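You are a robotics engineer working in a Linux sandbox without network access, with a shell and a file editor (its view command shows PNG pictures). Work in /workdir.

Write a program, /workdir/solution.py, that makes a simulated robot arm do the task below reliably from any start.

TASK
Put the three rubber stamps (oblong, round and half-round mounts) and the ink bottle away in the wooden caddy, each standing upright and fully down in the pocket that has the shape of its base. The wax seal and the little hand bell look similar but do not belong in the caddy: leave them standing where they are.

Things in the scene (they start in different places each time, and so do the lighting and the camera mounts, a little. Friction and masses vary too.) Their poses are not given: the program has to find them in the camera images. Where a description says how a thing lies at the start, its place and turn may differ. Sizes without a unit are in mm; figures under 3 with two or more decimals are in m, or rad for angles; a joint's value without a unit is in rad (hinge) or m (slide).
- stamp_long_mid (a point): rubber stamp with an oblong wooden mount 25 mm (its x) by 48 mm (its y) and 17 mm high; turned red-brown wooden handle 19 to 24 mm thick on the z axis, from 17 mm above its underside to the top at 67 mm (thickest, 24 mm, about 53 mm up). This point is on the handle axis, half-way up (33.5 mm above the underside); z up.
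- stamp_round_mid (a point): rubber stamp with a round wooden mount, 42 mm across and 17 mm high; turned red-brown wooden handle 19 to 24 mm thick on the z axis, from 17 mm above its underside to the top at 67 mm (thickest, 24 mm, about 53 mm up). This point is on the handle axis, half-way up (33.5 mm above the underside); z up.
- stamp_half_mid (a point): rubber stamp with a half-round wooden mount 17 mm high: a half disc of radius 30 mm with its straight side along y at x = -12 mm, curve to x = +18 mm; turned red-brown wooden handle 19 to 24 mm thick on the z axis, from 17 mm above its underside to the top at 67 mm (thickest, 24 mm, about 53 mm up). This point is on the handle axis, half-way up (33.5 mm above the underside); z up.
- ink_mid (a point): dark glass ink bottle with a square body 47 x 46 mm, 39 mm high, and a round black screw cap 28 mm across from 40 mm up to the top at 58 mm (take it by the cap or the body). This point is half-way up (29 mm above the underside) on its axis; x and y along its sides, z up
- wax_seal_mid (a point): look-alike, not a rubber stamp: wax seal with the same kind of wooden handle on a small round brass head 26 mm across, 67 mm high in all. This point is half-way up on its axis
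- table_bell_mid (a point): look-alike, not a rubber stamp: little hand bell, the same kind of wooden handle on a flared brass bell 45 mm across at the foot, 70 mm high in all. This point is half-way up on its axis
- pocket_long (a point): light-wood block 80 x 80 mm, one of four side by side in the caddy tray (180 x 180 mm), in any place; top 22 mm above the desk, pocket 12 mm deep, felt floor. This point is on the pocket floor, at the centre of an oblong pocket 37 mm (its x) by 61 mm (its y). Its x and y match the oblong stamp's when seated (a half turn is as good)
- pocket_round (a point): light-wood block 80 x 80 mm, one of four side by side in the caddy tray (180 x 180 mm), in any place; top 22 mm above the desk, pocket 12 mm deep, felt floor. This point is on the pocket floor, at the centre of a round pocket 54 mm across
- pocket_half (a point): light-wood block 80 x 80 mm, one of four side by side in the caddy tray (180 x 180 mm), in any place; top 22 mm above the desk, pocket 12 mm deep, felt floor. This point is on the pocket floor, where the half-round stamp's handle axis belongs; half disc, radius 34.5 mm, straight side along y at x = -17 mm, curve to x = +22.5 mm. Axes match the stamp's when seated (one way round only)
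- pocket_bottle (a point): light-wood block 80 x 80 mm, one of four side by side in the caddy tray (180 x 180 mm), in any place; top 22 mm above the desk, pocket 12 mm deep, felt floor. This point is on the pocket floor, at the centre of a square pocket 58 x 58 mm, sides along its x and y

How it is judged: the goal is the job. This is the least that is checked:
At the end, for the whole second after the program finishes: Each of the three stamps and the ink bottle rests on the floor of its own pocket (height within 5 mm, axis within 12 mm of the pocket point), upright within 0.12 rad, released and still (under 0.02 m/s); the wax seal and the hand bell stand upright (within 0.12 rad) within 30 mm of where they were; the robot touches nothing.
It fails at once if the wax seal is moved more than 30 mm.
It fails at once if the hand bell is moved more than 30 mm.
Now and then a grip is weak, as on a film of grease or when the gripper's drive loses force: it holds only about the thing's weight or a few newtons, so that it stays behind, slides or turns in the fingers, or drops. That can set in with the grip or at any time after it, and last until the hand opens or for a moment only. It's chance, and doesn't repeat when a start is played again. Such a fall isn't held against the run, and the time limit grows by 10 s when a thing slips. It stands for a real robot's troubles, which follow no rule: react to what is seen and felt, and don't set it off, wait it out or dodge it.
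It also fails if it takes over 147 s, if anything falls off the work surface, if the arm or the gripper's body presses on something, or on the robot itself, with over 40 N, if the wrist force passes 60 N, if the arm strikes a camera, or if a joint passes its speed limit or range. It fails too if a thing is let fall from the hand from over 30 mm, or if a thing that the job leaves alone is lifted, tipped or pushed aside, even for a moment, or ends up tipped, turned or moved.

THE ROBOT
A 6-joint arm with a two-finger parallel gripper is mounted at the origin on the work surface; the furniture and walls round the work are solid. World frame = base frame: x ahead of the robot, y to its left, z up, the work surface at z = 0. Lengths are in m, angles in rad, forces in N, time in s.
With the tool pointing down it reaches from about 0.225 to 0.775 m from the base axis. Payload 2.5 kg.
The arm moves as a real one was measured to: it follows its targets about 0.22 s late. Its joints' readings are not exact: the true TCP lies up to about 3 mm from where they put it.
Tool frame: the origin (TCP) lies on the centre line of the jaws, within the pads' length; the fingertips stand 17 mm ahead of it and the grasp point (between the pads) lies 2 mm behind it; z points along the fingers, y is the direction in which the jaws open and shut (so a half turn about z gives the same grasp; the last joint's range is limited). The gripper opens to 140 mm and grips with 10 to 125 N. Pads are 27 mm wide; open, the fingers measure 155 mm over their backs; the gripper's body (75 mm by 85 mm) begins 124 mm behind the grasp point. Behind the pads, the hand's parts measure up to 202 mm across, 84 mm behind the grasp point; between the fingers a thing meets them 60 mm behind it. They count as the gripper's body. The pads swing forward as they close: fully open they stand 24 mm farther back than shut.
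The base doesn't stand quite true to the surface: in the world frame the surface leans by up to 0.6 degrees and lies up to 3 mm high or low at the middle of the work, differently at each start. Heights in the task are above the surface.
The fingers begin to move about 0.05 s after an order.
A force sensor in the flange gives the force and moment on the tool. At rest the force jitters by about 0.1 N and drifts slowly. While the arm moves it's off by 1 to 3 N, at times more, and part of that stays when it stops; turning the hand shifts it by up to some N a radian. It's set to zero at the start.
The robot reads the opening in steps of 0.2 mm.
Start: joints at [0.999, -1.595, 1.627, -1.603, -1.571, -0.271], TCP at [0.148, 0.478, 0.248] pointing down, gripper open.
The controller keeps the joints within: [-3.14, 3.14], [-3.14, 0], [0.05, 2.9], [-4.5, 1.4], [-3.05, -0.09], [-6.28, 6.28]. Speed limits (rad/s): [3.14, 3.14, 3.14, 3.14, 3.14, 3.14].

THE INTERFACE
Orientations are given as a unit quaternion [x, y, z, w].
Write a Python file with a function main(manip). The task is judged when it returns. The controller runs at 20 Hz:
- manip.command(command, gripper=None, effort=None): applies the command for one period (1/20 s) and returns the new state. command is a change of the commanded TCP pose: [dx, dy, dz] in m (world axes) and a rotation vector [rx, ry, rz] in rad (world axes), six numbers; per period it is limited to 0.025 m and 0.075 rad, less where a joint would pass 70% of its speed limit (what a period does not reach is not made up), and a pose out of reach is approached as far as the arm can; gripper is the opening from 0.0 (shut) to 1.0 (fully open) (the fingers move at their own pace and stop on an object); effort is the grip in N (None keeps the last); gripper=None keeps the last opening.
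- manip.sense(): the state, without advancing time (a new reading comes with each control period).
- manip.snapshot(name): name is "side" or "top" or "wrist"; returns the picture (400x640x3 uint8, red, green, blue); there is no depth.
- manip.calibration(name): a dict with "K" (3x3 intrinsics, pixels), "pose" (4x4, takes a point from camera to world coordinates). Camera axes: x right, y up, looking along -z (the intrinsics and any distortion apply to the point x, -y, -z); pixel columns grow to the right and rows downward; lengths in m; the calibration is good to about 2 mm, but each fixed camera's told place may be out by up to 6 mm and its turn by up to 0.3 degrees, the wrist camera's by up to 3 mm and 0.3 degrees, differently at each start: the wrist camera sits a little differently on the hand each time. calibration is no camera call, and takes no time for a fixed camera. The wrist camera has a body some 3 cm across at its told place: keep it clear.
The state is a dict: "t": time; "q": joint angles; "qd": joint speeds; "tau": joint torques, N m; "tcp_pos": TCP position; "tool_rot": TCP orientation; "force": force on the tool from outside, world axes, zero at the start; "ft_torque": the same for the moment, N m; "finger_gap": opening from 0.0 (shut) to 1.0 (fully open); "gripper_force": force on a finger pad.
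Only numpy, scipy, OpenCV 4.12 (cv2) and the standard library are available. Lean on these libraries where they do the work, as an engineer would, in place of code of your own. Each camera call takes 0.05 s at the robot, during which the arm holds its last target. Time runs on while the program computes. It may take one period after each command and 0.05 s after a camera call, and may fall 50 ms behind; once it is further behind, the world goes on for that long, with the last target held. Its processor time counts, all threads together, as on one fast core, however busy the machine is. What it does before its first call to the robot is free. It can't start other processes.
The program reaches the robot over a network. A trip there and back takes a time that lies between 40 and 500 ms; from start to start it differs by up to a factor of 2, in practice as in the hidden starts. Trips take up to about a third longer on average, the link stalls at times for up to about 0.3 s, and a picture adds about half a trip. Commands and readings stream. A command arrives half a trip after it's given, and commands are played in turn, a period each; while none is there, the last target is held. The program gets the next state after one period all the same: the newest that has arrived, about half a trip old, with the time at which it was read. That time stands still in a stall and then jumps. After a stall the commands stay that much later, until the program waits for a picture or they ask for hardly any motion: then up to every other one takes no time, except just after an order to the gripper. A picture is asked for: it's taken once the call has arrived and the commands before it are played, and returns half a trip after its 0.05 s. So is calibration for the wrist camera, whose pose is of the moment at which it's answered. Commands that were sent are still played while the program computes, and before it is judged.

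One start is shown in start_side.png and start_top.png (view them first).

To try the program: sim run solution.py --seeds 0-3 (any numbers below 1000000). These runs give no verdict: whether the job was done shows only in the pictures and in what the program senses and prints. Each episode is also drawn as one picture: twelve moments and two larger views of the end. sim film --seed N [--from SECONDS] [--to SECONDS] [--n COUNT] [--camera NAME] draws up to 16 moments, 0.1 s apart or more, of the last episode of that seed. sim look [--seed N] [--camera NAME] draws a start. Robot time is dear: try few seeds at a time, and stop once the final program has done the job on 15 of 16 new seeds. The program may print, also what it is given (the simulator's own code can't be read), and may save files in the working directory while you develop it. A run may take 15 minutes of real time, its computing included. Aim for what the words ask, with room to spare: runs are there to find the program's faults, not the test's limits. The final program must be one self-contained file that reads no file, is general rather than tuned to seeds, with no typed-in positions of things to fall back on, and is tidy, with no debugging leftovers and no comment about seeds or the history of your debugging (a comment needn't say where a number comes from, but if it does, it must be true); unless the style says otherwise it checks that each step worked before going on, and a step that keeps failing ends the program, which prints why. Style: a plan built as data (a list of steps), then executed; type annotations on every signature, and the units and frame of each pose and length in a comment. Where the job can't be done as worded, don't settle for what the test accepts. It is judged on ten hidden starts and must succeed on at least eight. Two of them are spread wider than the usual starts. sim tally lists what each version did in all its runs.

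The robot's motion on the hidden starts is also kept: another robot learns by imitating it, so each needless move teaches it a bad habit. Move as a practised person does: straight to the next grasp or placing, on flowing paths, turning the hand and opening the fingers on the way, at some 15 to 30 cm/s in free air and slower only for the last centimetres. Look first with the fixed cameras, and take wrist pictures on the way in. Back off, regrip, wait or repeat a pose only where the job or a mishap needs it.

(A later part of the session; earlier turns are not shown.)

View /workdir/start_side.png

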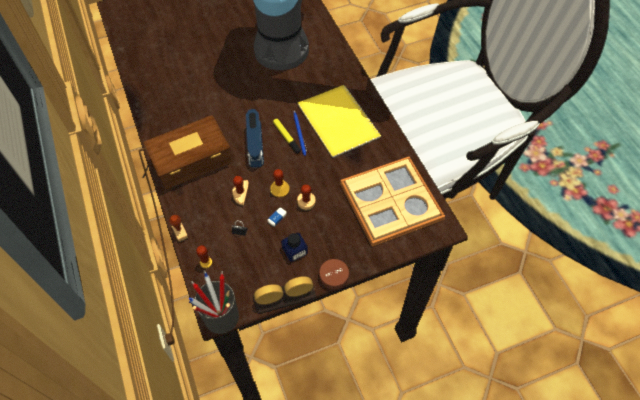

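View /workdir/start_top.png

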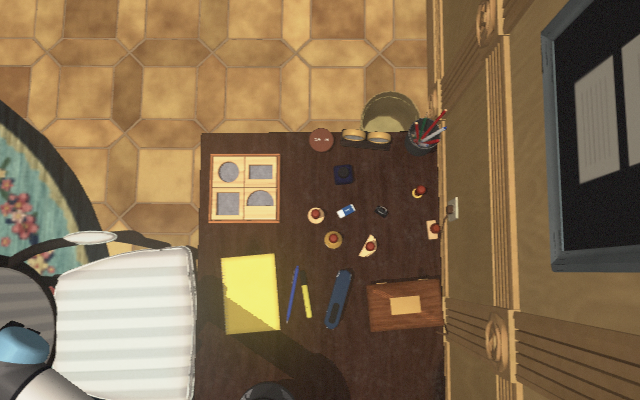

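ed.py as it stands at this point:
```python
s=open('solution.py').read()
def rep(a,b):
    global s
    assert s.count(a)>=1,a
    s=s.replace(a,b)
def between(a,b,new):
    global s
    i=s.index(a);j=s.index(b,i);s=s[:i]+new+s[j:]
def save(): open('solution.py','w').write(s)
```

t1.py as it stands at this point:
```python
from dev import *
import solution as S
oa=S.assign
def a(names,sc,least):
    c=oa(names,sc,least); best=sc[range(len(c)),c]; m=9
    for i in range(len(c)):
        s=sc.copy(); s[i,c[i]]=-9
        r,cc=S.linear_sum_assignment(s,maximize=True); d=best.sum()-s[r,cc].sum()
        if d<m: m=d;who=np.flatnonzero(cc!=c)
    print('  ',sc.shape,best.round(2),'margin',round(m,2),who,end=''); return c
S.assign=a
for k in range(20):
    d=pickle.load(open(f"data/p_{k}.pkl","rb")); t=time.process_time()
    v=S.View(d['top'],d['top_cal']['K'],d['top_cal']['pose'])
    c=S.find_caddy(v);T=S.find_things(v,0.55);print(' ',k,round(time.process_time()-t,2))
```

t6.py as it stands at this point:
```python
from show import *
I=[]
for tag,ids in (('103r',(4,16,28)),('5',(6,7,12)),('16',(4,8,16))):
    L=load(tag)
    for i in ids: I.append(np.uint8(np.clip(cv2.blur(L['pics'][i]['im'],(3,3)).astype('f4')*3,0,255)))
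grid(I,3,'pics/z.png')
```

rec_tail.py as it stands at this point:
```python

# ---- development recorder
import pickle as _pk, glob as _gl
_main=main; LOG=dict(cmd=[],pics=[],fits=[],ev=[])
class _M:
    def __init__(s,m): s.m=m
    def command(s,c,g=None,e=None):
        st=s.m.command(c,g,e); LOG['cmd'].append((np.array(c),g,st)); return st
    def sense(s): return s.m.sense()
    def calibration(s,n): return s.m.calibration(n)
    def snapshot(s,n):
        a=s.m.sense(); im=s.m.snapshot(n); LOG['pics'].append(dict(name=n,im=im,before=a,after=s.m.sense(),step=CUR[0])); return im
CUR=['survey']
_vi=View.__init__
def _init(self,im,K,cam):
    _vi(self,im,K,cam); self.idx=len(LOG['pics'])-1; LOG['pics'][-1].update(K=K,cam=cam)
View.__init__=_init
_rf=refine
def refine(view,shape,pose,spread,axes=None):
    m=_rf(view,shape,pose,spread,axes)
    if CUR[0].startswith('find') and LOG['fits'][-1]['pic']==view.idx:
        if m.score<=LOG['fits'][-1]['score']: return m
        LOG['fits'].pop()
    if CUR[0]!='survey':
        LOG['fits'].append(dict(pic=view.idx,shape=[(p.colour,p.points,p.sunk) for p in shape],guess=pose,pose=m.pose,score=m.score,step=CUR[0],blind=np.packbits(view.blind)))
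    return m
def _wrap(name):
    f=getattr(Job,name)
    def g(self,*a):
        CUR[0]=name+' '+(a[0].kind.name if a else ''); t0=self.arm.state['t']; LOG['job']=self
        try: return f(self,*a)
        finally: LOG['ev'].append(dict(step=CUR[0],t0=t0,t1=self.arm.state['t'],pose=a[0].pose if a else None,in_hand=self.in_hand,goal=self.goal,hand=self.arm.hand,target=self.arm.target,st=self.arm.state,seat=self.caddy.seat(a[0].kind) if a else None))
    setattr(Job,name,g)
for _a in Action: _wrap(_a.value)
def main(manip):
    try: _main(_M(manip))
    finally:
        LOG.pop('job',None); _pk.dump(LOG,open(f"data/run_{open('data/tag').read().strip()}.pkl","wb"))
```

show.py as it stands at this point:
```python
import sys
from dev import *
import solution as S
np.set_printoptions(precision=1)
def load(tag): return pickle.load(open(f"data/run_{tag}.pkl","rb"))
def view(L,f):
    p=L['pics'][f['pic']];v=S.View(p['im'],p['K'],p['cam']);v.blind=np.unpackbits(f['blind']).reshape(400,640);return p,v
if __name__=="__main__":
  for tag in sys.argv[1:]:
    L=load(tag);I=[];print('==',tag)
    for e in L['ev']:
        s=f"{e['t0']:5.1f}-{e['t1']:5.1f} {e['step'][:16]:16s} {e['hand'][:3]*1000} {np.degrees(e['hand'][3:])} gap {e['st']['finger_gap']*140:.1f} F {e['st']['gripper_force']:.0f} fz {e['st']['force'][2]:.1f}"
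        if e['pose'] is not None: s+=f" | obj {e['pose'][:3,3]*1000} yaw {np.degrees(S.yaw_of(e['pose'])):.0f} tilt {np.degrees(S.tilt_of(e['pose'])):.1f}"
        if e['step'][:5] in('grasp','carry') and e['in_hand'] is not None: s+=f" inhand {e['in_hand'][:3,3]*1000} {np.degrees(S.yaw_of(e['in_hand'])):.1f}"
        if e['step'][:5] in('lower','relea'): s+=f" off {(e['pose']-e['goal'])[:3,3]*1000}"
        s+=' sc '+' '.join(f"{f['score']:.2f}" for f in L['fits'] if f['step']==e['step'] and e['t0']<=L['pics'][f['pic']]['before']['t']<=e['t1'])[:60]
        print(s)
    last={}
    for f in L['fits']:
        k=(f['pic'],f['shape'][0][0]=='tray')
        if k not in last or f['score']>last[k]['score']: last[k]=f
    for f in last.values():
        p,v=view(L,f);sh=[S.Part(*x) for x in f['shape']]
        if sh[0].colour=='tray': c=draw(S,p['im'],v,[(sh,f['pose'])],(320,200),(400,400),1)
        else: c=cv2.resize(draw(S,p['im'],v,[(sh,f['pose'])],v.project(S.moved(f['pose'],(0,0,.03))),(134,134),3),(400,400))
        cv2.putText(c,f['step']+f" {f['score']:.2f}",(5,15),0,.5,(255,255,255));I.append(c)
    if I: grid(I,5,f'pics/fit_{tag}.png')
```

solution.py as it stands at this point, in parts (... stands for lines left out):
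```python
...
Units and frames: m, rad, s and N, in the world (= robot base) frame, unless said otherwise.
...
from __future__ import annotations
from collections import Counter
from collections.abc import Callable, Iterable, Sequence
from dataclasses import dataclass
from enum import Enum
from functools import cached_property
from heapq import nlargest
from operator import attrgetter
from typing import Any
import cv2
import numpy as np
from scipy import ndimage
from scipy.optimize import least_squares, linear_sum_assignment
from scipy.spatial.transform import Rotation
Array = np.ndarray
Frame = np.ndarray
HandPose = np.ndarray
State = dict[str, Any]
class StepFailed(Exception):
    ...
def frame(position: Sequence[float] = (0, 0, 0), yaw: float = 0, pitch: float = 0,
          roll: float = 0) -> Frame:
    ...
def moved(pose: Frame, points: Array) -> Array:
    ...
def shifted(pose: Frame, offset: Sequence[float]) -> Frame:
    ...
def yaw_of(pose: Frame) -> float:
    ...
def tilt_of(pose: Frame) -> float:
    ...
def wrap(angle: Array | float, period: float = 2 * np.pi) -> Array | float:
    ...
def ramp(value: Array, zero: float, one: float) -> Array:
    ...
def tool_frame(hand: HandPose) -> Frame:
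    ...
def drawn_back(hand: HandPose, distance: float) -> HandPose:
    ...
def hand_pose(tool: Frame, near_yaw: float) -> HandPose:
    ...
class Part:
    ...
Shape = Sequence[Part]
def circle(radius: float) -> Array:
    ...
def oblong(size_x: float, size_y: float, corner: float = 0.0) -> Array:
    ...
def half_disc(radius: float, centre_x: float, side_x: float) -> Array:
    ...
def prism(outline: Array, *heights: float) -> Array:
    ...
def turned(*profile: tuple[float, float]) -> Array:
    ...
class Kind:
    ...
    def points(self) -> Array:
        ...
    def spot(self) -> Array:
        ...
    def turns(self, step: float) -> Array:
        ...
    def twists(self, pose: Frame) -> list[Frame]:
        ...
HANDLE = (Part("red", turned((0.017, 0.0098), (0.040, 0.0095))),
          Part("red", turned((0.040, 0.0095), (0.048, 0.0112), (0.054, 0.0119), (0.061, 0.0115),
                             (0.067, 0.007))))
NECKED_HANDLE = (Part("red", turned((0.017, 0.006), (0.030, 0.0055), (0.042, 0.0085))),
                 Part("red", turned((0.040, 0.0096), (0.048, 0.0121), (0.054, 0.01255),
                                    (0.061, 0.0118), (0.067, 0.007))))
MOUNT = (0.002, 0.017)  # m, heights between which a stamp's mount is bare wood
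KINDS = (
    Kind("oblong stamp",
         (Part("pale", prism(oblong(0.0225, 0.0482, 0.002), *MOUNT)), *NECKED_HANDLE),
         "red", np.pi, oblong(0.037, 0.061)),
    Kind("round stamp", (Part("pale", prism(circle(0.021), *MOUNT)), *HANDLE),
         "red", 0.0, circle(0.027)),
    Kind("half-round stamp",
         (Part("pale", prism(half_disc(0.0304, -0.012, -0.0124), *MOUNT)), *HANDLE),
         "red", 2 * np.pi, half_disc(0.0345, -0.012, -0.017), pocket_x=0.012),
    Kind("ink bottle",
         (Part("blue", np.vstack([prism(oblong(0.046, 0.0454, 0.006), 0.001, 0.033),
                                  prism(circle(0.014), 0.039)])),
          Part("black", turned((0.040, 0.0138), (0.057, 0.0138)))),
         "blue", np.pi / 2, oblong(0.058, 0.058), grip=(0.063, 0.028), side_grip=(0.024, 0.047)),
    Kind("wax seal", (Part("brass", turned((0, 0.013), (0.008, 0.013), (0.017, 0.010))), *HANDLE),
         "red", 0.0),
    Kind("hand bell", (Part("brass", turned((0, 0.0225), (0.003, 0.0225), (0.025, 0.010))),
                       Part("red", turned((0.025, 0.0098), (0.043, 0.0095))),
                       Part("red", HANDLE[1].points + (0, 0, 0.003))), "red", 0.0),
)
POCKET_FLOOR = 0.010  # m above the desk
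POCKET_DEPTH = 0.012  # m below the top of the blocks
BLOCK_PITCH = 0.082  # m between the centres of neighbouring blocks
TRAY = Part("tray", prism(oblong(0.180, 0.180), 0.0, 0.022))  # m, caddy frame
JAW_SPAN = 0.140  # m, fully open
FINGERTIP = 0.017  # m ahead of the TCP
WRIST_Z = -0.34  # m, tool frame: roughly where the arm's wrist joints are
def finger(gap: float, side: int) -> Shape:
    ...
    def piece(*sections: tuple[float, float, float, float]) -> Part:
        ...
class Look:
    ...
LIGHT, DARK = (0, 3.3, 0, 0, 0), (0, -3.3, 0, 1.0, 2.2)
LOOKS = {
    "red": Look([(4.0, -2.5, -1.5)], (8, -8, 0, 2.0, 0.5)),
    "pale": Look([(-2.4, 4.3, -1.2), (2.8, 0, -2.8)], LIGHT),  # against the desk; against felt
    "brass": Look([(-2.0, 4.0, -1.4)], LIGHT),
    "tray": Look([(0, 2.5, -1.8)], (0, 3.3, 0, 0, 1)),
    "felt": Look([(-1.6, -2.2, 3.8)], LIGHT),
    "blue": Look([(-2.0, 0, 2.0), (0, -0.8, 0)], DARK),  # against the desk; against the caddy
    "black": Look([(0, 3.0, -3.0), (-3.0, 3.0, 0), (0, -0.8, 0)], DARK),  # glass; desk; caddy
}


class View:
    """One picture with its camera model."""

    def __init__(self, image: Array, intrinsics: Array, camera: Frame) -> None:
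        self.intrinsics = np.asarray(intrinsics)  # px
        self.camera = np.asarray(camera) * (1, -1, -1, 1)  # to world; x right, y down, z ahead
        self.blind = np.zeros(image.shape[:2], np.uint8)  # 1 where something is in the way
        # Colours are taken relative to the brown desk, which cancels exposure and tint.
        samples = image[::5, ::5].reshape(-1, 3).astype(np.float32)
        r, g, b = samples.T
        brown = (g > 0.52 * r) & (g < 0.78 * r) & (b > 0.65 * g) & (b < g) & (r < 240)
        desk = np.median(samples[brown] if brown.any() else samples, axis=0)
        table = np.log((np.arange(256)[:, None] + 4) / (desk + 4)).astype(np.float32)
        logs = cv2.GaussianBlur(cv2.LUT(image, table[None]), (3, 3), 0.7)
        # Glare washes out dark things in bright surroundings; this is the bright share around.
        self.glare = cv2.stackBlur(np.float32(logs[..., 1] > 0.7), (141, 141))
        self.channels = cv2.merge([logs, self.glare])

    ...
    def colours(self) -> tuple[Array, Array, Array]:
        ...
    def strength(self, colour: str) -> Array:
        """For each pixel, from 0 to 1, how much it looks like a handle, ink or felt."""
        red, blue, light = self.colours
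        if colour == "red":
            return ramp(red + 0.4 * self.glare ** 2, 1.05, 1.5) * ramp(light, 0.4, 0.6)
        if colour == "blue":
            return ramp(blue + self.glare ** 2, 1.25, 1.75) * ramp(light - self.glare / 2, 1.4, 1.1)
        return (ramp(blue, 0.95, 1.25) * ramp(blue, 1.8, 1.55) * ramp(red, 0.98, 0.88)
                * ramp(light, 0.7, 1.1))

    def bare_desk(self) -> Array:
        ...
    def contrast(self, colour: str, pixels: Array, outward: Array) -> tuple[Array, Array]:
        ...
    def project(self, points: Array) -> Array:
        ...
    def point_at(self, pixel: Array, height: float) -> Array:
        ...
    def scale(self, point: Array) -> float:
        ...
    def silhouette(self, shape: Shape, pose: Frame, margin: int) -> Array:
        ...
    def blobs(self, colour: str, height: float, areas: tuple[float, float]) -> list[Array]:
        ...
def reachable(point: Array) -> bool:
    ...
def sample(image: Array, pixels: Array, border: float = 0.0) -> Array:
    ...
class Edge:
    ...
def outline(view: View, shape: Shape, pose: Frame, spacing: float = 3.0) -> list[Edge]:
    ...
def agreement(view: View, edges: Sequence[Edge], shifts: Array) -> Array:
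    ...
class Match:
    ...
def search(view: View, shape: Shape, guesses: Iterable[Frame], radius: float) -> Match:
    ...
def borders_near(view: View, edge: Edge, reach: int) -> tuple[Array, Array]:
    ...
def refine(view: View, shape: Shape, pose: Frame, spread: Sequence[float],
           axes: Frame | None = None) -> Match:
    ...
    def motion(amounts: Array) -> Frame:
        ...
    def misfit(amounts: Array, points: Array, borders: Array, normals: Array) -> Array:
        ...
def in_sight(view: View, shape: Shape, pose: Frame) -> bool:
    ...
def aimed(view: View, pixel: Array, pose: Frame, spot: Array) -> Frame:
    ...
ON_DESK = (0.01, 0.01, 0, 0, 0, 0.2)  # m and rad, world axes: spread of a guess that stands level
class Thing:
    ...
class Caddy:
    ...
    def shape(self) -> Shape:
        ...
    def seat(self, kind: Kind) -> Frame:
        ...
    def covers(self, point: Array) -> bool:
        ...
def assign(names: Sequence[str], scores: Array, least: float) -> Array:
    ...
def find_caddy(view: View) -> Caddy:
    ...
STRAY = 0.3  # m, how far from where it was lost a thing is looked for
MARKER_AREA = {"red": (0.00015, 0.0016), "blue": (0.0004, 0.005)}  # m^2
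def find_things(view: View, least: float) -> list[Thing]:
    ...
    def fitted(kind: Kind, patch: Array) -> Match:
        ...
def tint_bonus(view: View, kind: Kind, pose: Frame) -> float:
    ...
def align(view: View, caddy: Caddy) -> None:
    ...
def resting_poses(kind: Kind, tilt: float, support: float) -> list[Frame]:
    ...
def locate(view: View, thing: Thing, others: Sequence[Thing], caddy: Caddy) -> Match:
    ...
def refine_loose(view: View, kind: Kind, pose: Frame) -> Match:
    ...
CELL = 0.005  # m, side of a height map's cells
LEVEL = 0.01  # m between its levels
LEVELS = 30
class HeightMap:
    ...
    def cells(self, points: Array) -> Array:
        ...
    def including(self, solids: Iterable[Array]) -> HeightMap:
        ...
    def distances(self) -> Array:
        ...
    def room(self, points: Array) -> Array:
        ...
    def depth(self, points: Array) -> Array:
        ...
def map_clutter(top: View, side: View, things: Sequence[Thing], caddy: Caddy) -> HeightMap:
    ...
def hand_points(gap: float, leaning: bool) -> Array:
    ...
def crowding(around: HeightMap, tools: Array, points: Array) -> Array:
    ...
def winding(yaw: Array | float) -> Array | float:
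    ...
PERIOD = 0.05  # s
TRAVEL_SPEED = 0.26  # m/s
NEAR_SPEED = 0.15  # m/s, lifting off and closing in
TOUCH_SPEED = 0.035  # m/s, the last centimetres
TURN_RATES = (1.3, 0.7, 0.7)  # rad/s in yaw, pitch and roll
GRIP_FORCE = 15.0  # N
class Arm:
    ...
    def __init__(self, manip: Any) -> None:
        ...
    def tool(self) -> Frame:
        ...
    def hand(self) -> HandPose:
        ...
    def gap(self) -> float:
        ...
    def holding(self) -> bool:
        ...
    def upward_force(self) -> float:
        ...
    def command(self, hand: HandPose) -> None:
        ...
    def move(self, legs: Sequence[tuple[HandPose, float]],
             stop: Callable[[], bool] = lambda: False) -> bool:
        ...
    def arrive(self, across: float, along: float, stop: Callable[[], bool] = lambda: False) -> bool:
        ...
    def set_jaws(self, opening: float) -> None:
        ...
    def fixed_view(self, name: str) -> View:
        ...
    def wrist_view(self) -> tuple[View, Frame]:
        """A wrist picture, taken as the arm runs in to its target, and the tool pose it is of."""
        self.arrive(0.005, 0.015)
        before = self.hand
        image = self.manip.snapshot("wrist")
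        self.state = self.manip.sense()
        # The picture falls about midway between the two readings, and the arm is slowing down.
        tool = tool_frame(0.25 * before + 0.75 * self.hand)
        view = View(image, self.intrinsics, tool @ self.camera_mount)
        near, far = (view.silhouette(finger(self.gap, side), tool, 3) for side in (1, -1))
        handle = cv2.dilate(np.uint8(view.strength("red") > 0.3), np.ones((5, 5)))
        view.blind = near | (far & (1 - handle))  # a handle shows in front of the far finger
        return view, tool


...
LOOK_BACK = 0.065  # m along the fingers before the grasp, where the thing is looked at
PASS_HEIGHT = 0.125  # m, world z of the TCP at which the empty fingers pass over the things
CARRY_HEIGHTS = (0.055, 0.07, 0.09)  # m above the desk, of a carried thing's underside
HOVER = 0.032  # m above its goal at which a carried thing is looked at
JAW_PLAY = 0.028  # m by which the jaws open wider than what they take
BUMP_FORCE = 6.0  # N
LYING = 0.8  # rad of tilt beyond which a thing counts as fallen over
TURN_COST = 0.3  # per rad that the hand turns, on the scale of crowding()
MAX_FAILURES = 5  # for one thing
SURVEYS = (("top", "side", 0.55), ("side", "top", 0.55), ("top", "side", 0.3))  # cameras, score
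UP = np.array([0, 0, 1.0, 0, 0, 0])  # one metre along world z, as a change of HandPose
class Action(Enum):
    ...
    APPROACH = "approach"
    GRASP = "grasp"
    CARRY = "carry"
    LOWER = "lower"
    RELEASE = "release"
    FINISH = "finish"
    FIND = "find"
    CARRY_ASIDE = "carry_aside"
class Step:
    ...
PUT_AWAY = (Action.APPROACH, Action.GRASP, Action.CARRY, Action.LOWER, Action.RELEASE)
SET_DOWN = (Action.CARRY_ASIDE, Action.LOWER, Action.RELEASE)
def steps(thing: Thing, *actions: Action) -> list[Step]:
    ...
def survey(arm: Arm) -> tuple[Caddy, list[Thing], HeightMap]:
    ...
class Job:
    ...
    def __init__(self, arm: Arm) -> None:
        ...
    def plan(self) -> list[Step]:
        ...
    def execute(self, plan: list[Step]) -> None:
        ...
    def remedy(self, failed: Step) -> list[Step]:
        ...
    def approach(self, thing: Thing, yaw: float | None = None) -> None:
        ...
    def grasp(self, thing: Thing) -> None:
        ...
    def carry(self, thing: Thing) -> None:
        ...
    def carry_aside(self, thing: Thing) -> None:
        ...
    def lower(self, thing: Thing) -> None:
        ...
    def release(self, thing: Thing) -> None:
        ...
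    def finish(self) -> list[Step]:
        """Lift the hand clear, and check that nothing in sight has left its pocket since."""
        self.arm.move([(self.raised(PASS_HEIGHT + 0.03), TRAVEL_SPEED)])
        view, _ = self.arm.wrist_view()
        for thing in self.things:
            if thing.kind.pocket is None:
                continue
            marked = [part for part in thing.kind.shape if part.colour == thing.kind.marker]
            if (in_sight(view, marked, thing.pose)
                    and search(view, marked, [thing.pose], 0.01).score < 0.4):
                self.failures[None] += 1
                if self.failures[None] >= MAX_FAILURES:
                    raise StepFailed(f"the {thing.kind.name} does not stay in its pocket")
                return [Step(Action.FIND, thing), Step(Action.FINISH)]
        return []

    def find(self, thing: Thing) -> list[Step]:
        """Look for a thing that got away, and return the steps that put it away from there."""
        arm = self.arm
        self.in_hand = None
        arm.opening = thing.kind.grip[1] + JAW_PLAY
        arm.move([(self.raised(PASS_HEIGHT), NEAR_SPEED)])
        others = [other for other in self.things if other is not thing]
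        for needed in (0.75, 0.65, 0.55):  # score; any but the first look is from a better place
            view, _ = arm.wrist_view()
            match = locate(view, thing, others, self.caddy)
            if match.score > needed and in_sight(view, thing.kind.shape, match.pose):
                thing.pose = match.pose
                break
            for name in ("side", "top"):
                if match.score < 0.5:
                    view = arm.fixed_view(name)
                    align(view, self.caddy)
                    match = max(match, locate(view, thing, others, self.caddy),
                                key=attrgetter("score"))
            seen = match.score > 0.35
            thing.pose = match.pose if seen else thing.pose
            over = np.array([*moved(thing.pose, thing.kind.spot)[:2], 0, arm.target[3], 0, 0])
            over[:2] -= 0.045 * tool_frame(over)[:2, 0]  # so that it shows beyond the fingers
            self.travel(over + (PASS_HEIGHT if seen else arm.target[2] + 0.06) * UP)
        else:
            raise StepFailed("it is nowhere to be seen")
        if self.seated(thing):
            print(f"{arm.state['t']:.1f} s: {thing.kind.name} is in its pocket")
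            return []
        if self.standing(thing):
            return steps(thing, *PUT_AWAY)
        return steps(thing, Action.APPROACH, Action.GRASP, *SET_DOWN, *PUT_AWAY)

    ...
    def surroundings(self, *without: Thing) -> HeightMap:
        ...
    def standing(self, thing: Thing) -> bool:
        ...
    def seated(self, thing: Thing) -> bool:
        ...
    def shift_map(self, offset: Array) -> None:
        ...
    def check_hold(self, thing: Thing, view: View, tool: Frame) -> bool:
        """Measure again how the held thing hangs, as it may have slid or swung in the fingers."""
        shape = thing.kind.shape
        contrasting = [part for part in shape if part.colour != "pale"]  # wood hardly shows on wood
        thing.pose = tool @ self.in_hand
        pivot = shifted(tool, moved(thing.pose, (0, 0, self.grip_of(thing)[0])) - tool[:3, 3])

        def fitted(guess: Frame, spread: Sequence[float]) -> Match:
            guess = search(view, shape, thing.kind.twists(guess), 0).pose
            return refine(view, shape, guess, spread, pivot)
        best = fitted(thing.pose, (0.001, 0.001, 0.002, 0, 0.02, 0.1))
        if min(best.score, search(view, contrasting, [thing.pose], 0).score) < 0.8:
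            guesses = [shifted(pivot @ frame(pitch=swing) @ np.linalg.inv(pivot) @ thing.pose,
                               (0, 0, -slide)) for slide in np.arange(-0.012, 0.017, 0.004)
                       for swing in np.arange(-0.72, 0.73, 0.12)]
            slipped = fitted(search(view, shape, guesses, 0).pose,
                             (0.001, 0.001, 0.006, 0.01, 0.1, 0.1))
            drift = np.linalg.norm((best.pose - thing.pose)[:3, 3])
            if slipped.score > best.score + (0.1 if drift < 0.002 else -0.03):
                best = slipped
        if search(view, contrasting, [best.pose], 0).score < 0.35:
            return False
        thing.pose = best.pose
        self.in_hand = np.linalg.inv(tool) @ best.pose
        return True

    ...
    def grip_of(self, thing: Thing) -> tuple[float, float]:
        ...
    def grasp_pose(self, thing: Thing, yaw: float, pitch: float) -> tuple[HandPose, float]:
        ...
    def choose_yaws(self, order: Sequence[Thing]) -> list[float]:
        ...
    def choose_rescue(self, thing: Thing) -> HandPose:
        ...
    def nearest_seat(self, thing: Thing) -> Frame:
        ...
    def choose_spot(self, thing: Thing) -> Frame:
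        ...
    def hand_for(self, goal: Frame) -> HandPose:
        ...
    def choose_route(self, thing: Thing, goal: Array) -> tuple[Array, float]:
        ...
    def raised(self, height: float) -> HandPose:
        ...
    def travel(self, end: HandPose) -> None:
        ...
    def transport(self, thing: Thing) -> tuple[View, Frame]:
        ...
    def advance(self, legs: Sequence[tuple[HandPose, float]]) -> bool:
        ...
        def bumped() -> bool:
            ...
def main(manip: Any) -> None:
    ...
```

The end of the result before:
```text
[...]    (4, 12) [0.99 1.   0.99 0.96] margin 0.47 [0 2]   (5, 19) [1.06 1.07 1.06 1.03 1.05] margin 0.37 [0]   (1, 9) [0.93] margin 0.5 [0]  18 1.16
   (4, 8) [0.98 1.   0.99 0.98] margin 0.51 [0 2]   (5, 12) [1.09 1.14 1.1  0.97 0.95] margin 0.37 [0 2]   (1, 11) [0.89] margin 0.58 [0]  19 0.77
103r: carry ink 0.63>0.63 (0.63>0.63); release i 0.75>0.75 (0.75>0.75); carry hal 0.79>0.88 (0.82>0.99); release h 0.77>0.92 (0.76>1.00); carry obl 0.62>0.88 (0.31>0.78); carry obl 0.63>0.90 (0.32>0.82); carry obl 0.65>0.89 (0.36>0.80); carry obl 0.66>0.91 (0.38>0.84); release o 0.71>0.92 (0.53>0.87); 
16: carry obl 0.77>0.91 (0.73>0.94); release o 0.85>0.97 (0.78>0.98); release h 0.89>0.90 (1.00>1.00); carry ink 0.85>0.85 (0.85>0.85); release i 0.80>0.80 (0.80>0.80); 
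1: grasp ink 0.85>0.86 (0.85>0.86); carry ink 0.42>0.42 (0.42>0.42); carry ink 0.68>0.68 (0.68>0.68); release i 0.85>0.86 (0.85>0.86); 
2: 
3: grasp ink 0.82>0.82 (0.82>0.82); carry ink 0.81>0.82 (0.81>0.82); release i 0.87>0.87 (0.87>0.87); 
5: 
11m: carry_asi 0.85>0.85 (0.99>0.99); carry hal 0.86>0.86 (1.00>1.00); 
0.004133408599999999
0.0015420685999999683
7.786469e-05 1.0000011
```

```bash
cd /workdir && cat > e5.py <<'E'
from ed import *
rep('''    def __init__(self, image: Array, intrinsics: Array, camera: Frame) -> None:
''','''    def __init__(self, image: Array, intrinsics: Array, camera: Frame,
                 close_up: bool = False) -> None:
''')
rep('''        # Glare washes out dark things in bright surroundings; this is the bright share around.
        self.glare = cv2.stackBlur(np.float32(logs[..., 1] > 0.7), (141, 141))
''','''        # Close up, lens glare washes out dark things amid bright ones: the bright share around.
        self.glare = cv2.stackBlur(np.float32(close_up & (logs[..., 1] > 0.7)), (141, 141))
''')
rep("view = View(image, self.intrinsics, tool @ self.camera_mount)","view = View(image, self.intrinsics, tool @ self.camera_mount, close_up=True)")
rep('''            return ramp(blue + self.glare ** 2, 1.25, 1.75) * ramp(light - self.glare / 2, 1.4, 1.1)''','''            return ramp(blue + self.glare ** 2, 1.25, 1.75) * ramp(light - self.glare / 2, 1.4, 1.1)''')
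save()
E
python3 e5.py
sed -i "s/def _init(self,im,K,cam):/def _init(self,im,K,cam,close_up=False):/; s/_vi(self,im,K,cam);/_vi(self,im,K,cam,close_up);/" rec_tail.py
sed -i "s/v=S.View(p\['im'\],p\['K'\],p\['cam'\]);v.blind/v=S.View(p['im'],p['K'],p['cam'],p['name']=='wrist');v.blind/" show.py
cat > t10.py <<'E'
from show import *
def more(im,k):
    lin=(im/255).astype('f4')**2.2; pk=np.quantile(lin,.99)
    o=lin+k*cv2.GaussianBlur(np.maximum(lin-.6*pk,0),(0,0),30)
    o*=lin.mean()/o.mean()
    return np.uint8(255*np.clip(o,0,1)**(1/2.2))
def wv(p,k):
    v=S.View(more(p['im'],k),p['K'],p['cam'],True); st=p['after']
    T=np.eye(4);T[:3,:3]=S.Rotation.from_quat(st['tool_rot']).as_matrix();T[:3,3]=st['tcp_pos']
    near,far=(v.silhouette(S.finger(st['finger_gap']*.14,s),T,3) for s in(1,-1))
    h=cv2.dilate(np.uint8(v.strength('red')>.3),np.ones((5,5)));v.blind=near|(far&(1-h));return v
I=[]
for tag in '103r 16 1 5 2 3 11m'.split():
    L=load(tag);p=L['pics'][0];v=S.View(p['im'],p['K'],p['cam']);c=S.find_caddy(v)
    c.pose=[f for f in L['fits'] if f['shape'][0][0]=='tray'][-1]['pose']
    T=[]
    for k in S.KINDS[:4]:
        F=[f for f in L['fits'] if f['step']=='release '+k.name]
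        if F: T.append(S.Thing(k,F[-1]['pose']))
    fin=[p for p in L['pics'] if p['step'].startswith('finish')]
    if not fin: continue
    for k in (0,.4,.8):
        v=wv(fin[0],k);s=f'{tag} +{k}: '
        if tag in('103r','16'): I+=[more(fin[0]['im'],k),np.dstack([np.uint8(255*v.strength('red')),v.blind*40,np.uint8(255*v.strength('blue'))])]
        for t in T:
            mk=[q for q in t.kind.shape if q.colour==t.kind.marker]
            s+=f"| {t.kind.name[:5]} {S.in_sight(v,mk,t.pose):d} {S.search(v,mk,[t.pose],.01).score:.2f} {S.in_sight(v,t.kind.shape,t.pose):d} {S.search(v,t.kind.shape,[t.pose],.01).score:.2f} "
            if S.in_sight(v,t.kind.shape,t.pose):
                m=S.locate(v,t,[o for o in T if o is not t],c); s+=f"loc {m.score:.2f} {1000*np.linalg.norm((m.pose-t.pose)[:3,3]):.0f}mm {np.degrees(S.tilt_of(m.pose)):.0f}deg "
        print(s)
    if tag in('103r','16','1'):
      for k in (0,.4,.8):
        s=f'   held +{k}: ';seen=set()
        for f in L['fits']:
            if f['step'][:6] in('carry ','releas') and (f['pic'],f['shape'][0][0]) not in seen:
                seen.add((f['pic'],f['shape'][0][0]));sh=[S.Part(*x) for x in f['shape']];v=wv(L['pics'][f['pic']],k)
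                if sh[0].colour=='tray': v.blind=view(L,f)[1].blind
                s+=f"{sh[0].colour[0]}{S.search(v,[q for q in sh if q.colour!='pale'],[f['pose']],0).score:.2f} "
        print(s)
grid(I,4,'pics/z.png')
E
python3 t10.py; python3 t1.py | awk '{print $NF}' | xargs
```

View /workdir/pics/z.png

```text
103r +0: | oblon 1 0.88 1 0.93 loc 0.91 2mm 0deg | round 1 0.73 1 0.79 loc 0.83 3mm 0deg | half- 1 0.75 1 0.80 loc 0.89 2mm 0deg | ink b 1 0.60 1 0.70 loc 0.71 6mm 3deg 
103r +0.4: | oblon 1 0.90 1 0.93 loc 0.95 0mm 1deg | round 1 0.80 1 0.81 loc 0.86 3mm 1deg | half- 1 0.70 1 0.77 loc 0.87 2mm 0deg | ink b 1 0.42 1 0.58 loc 0.62 6mm 4deg 
103r +0.8: | oblon 1 0.92 1 0.93 loc 0.94 0mm 1deg | round 1 0.83 1 0.81 loc 0.86 3mm 1deg | half- 1 0.60 1 0.74 loc 0.82 2mm 0deg | ink b 1 0.28 1 0.46 loc 0.49 4mm 5deg 
   held +0: b0.61 t0.78 b0.76 p1.00 t0.83 p1.00 p1.00 t0.85 p1.00 p0.83 p0.88 p1.00 p0.82 p1.00 p0.88 t0.81 p0.90 
   held +0.4: b0.56 t0.76 b0.71 p0.99 t0.76 p1.00 p1.00 t0.76 p1.00 p0.83 p0.87 p1.00 p0.83 p1.00 p0.89 t0.72 p0.92 
   held +0.8: b0.54 t0.75 b0.68 p0.98 t0.70 p1.00 p1.00 t0.68 p1.00 p0.89 p0.89 p1.00 p0.80 p1.00 p0.92 t0.66 p0.95 
16 +0: | oblon 0 0.05 0 0.35 | round 1 0.93 1 0.95 loc 0.96 5mm 0deg | half- 1 0.96 1 0.93 loc 0.94 3mm 0deg | ink b 1 0.66 1 0.75 loc 0.76 2mm 1deg 
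16 +0.4: | oblon 0 0.05 0 0.34 | round 1 0.97 1 0.96 loc 0.99 5mm 0deg | half- 1 1.00 1 0.94 loc 0.95 3mm 0deg | ink b 1 0.59 1 0.70 loc 0.70 2mm 1deg 
16 +0.8: | oblon 0 0.09 0 0.34 | round 1 0.97 1 0.94 loc 0.99 5mm 0deg | half- 1 1.00 1 0.93 loc 0.94 3mm 0deg | ink b 1 0.55 1 0.68 loc 0.69 2mm 1deg 
   held +0: p0.96 t0.76 p0.98 p1.00 t0.86 p1.00 p1.00 t0.70 p1.00 b0.86 t0.88 b0.81 
   held +0.4: p0.98 t0.75 p1.00 p0.99 t0.84 p1.00 p0.99 t0.68 p1.00 b0.83 t0.84 b0.77 
   held +0.8: p0.96 t0.72 p1.00 p0.98 t0.82 p1.00 p0.98 t0.65 p1.00 b0.81 t0.80 b0.76 
1 +0: | oblon 0 0.00 0 0.11 | round 1 1.00 1 0.97 loc 0.98 6mm 1deg | half- 1 1.00 1 0.78 loc 0.92 6mm 0deg | ink b 1 0.73 1 0.85 loc 0.84 2mm 2deg 
1 +0.4: | oblon 0 0.00 0 0.13 | round 1 1.00 1 0.98 loc 0.98 5mm 1deg | half- 1 1.00 1 0.79 loc 0.92 6mm 0deg | ink b 1 0.69 1 0.83 loc 0.82 2mm 2deg 
1 +0.8: | oblon 0 0.00 0 0.15 | round 1 1.00 1 0.99 loc 0.98 5mm 1deg | half- 1 1.00 1 0.81 loc 0.92 6mm 0deg | ink b 1 0.65 1 0.80 loc 0.80 2mm 2deg 
   held +0: p1.00 t0.75 p1.00 p1.00 t0.83 p1.00 p1.00 t0.80 p1.00 b0.73 t0.51 b0.41 t0.68 b0.86 
   held +0.4: p1.00 t0.75 p1.00 p1.00 t0.82 p1.00 p1.00 t0.79 p1.00 b0.61 t0.48 b0.42 t0.66 b0.84 
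   held +0.8: p1.00 t0.75 p1.00 p1.00 t0.82 p1.00 p1.00 t0.77 p1.00 b0.60 t0.46 b0.43 t0.65 b0.82 
5 +0: | oblon 1 1.00 1 0.95 loc 1.00 8mm 1deg | round 1 1.00 1 1.00 loc 1.00 2mm 1deg | half- 1 1.00 1 0.91 loc 0.93 3mm 2deg | ink b 0 0.25 0 0.16 
5 +0.4: | oblon 1 1.00 1 0.94 loc 1.00 8mm 1deg | round 1 1.00 1 0.99 loc 0.99 2mm 1deg | half- 1 1.00 1 0.94 loc 0.96 3mm 2deg | ink b 0 0.25 0 0.16 
5 +0.8: | oblon 1 1.00 1 0.94 loc 1.00 8mm 1deg | round 1 1.00 1 0.99 loc 0.99 2mm 1deg | half- 1 0.96 1 0.91 loc 0.94 3mm 2deg | ink b 0 0.25 0 0.16 
2 +0: | oblon 1 1.00 0 0.97 | round 1 1.00 1 0.97 loc 1.00 7mm 1deg | half- 1 1.00 1 0.97 loc 0.97 2mm 1deg | ink b 0 0.97 0 0.98 
2 +0.4: | oblon 1 1.00 0 0.97 | round 1 1.00 1 0.95 loc 0.99 7mm 0deg | half- 1 1.00 1 0.96 loc 0.96 2mm 1deg | ink b 0 0.87 0 0.92 
2 +0.8: | oblon 1 1.00 0 0.97 | round 1 1.00 1 0.93 loc 0.99 6mm 0deg | half- 1 1.00 1 0.95 loc 0.96 2mm 1deg | ink b 0 0.81 0 0.89 
3 +0: | oblon 1 1.00 1 1.00 loc 1.00 2mm 1deg | round 1 1.00 1 1.00 loc 1.00 2mm 1deg | half- 1 1.00 1 0.87 loc 0.92 3mm 1deg | ink b 1 1.00 1 0.99 loc 0.99 4mm 1deg 
3 +0.4: | oblon 1 1.00 1 1.00 loc 1.00 2mm 0deg | round 1 1.00 1 1.00 loc 1.00 2mm 1deg | half- 1 1.00 1 0.87 loc 0.91 3mm 1deg | ink b 1 0.93 1 0.94 loc 0.97 3mm 1deg 
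3 +0.8: | oblon 1 1.00 1 1.00 loc 1.00 2mm 0deg | round 1 1.00 1 1.00 loc 1.00 2mm 1deg | half- 1 1.00 1 0.87 loc 0.91 3mm 1deg | ink b 1 0.85 1 0.89 loc 0.95 3mm 1deg 
11m +0: | oblon 1 1.00 1 0.87 loc 0.98 7mm 0deg | round 1 1.00 1 0.94 loc 0.94 6mm 1deg | half- 1 1.00 1 0.96 loc 0.98 1mm 1deg | ink b 0 0.35 0 0.23 
11m +0.4: | oblon 1 1.00 1 0.88 loc 0.97 6mm 0deg | round 1 1.00 1 0.93 loc 0.94 6mm 1deg | half- 1 1.00 1 0.96 loc 0.98 1mm 1deg | ink b 0 0.46 0 0.35 
11m +0.8: | oblon 1 1.00 1 0.88 loc 0.97 6mm 0deg | round 1 1.00 1 0.93 loc 0.94 6mm 1deg | half- 1 1.00 1 0.94 loc 0.96 0mm 1deg | ink b 0 0.45 0 0.43 
0.55 0.59 0.67 0.6 0.77 0.63 0.97 0.81 0.62 0.52 0.58 0.76 0.75 0.55 0.51 0.72 0.9 0.47 0.66 0.58
```

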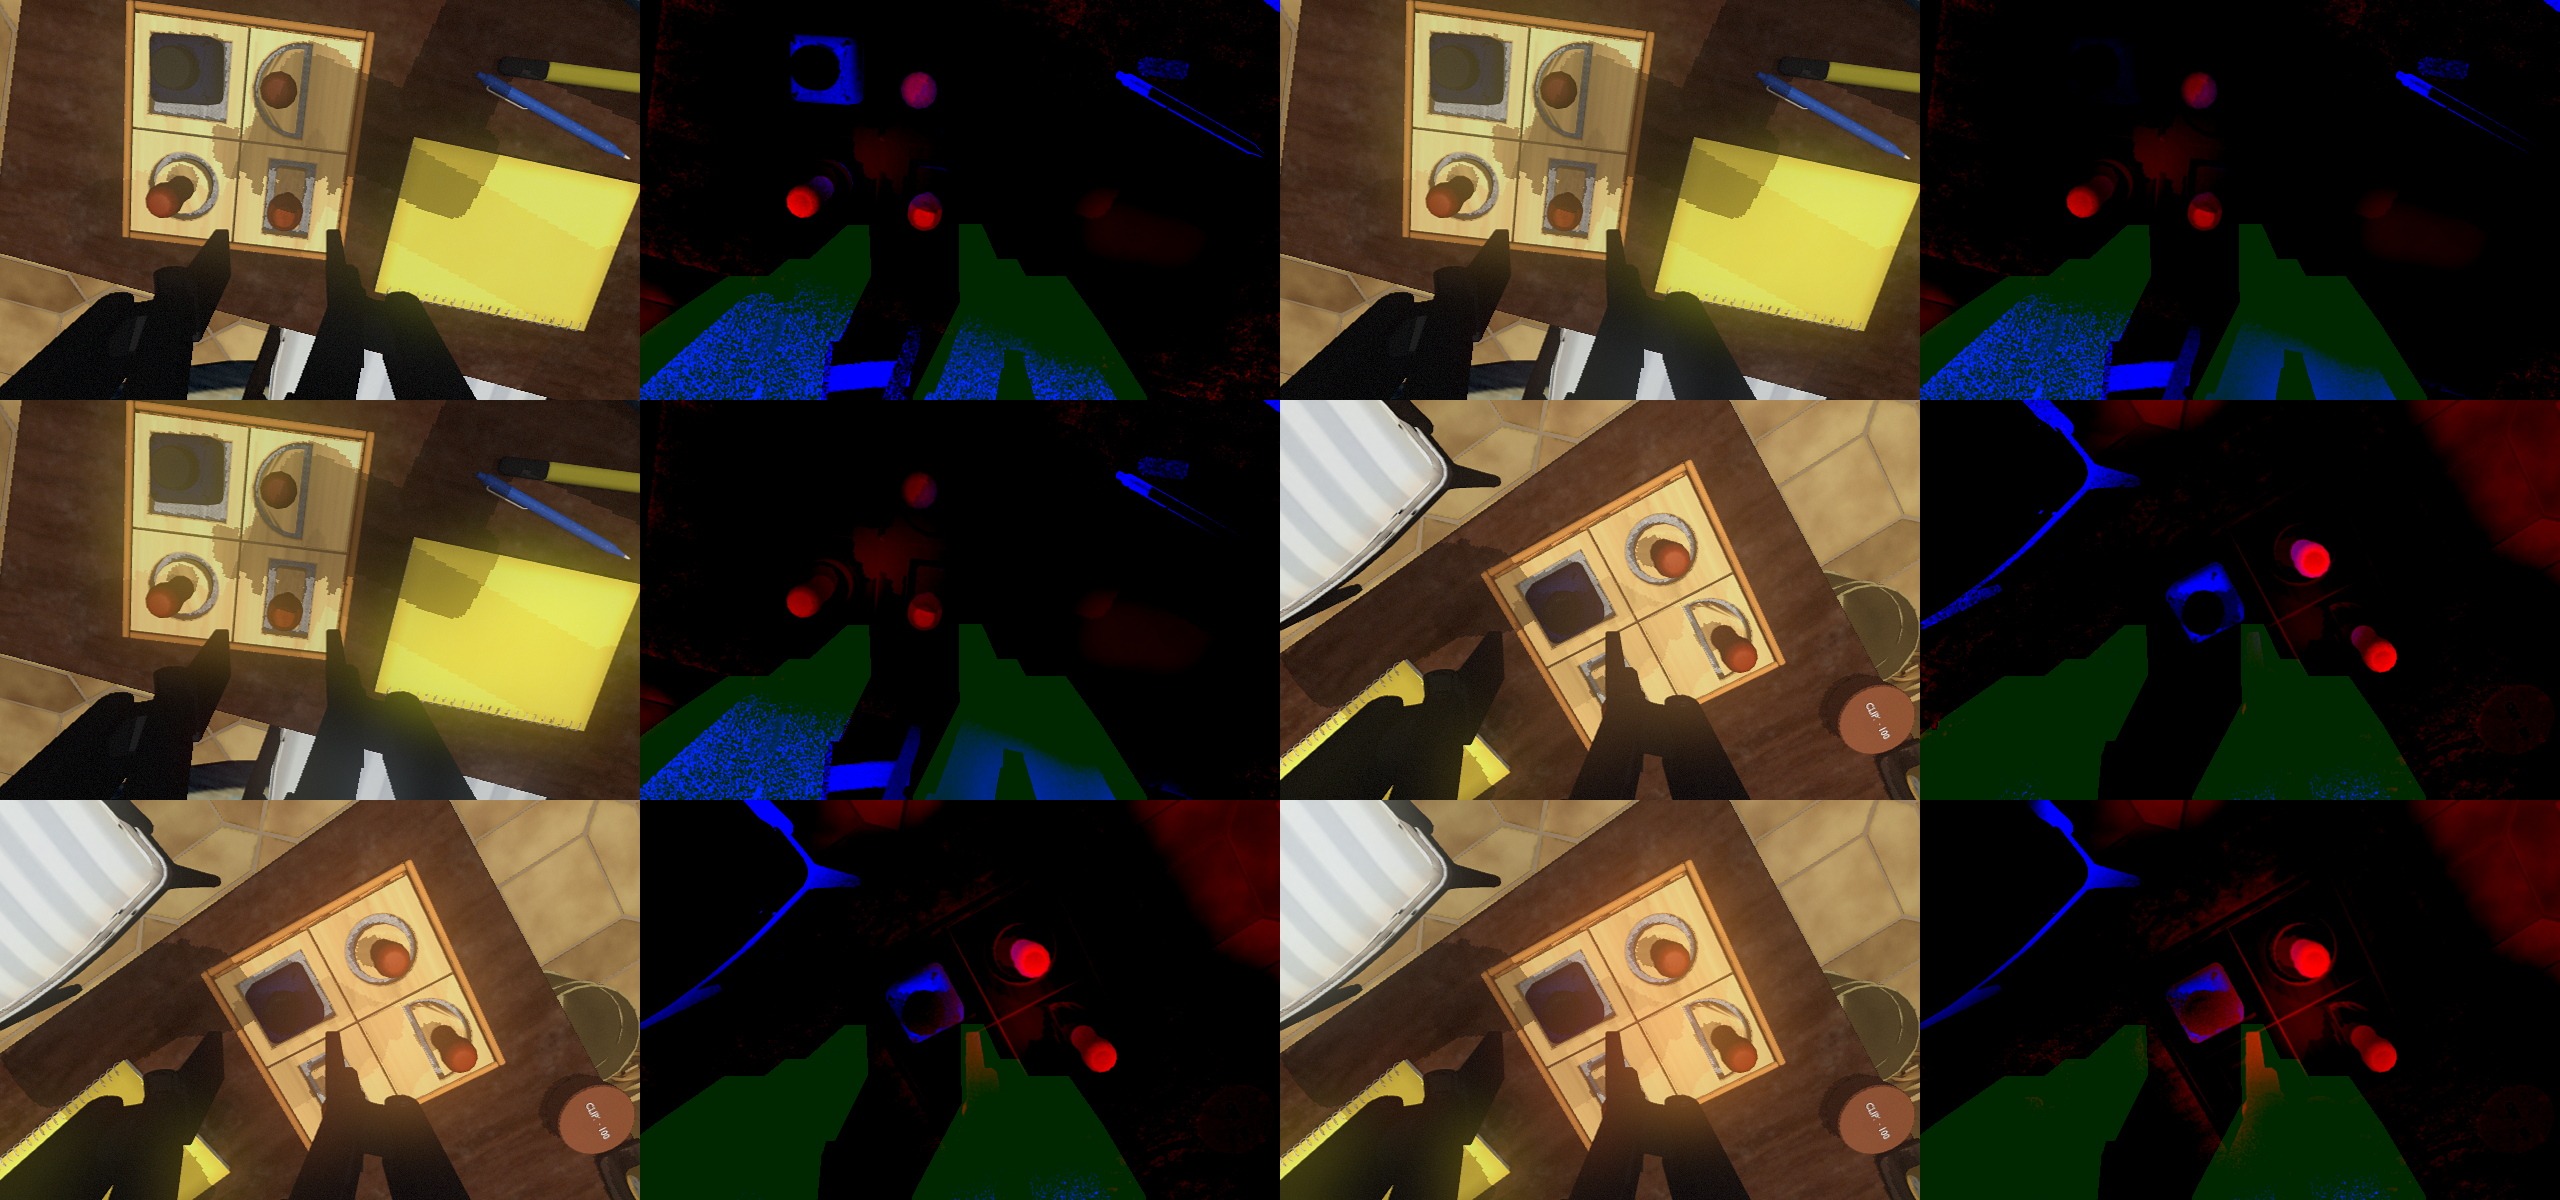

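```bash
cd /workdir && cat > e6.py <<'E'
from ed import *
between('''            if thing.kind.pocket is None:
                continue
            marked''','''                self.failures[None] += 1''','''            shape = thing.kind.shape
            if (thing.kind.pocket is not None and in_sight(view, shape, thing.pose)
                    and search(view, shape, [thing.pose], 0.01).score < 0.4):
''')
rep('''        for needed in (0.75, 0.65, 0.55):  # score; any but the first look is from a better place
''','''        for needed, behind in ((0.75, 0.045), (0.65, 0.02), (0.55, 0.07)):  # score; m, next look
''')
rep("over[:2] -= 0.045 * tool_frame(over)[:2, 0]","over[:2] -= behind * tool_frame(over)[:2, 0]")
save()
E
python3 e6.py; pyflakes solution.py; awk 'length>100{print FNR": "length": "$0}' solution.py; sed -n '/def finish/,/# ---- what is known/p' solution.py
```

View /workdir/pics/film_38_100.png

```text
    def finish(self) -> list[Step]:
        """Lift the hand clear, and check that nothing in sight has left its pocket since."""
        self.arm.move([(self.raised(PASS_HEIGHT + 0.03), TRAVEL_SPEED)])
        view, _ = self.arm.wrist_view()
        for thing in self.things:
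            shape = thing.kind.shape
            if (thing.kind.pocket is not None and in_sight(view, shape, thing.pose)
                    and search(view, shape, [thing.pose], 0.01).score < 0.4):
                self.failures[None] += 1
                if self.failures[None] >= MAX_FAILURES:
                    raise StepFailed(f"the {thing.kind.name} does not stay in its pocket")
                return [Step(Action.FIND, thing), Step(Action.FINISH)]
        return []

    def find(self, thing: Thing) -> list[Step]:
        """Look for a thing that got away, and return the steps that put it away from there."""
        arm = self.arm
        self.in_hand = None
        arm.opening = thing.kind.grip[1] + JAW_PLAY
        arm.move([(self.raised(PASS_HEIGHT), NEAR_SPEED)])
        others = [other for other in self.things if other is not thing]
        for needed, behind in ((0.75, 0.045), (0.65, 0.02), (0.55, 0.07)):  # score; m, next look
            view, _ = arm.wrist_view()
            match = locate(view, thing, others, self.caddy)
            if match.score > needed and in_sight(view, thing.kind.shape, match.pose):
                thing.pose = match.pose
                break
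            for name in ("side", "top"):
                if match.score < 0.5:
                    view = arm.fixed_view(name)
                    align(view, self.caddy)
                    match = max(match, locate(view, thing, others, self.caddy),
                                key=attrgetter("score"))
            seen = match.score > 0.35
            thing.pose = match.pose if seen else thing.pose
            over = np.array([*moved(thing.pose, thing.kind.spot)[:2], 0, arm.target[3], 0, 0])
            over[:2] -= behind * tool_frame(over)[:2, 0]  # so that it shows beyond the fingers
            self.travel(over + (PASS_HEIGHT if seen else arm.target[2] + 0.06) * UP)
        else:
            raise StepFailed("it is nowhere to be seen")
        if self.seated(thing):
            print(f"{arm.state['t']:.1f} s: {thing.kind.name} is in its pocket")
            return []
        if self.standing(thing):
            return steps(thing, *PUT_AWAY)
        return steps(thing, Action.APPROACH, Action.GRASP, *SET_DOWN, *PUT_AWAY)

    # ---- what is known
```

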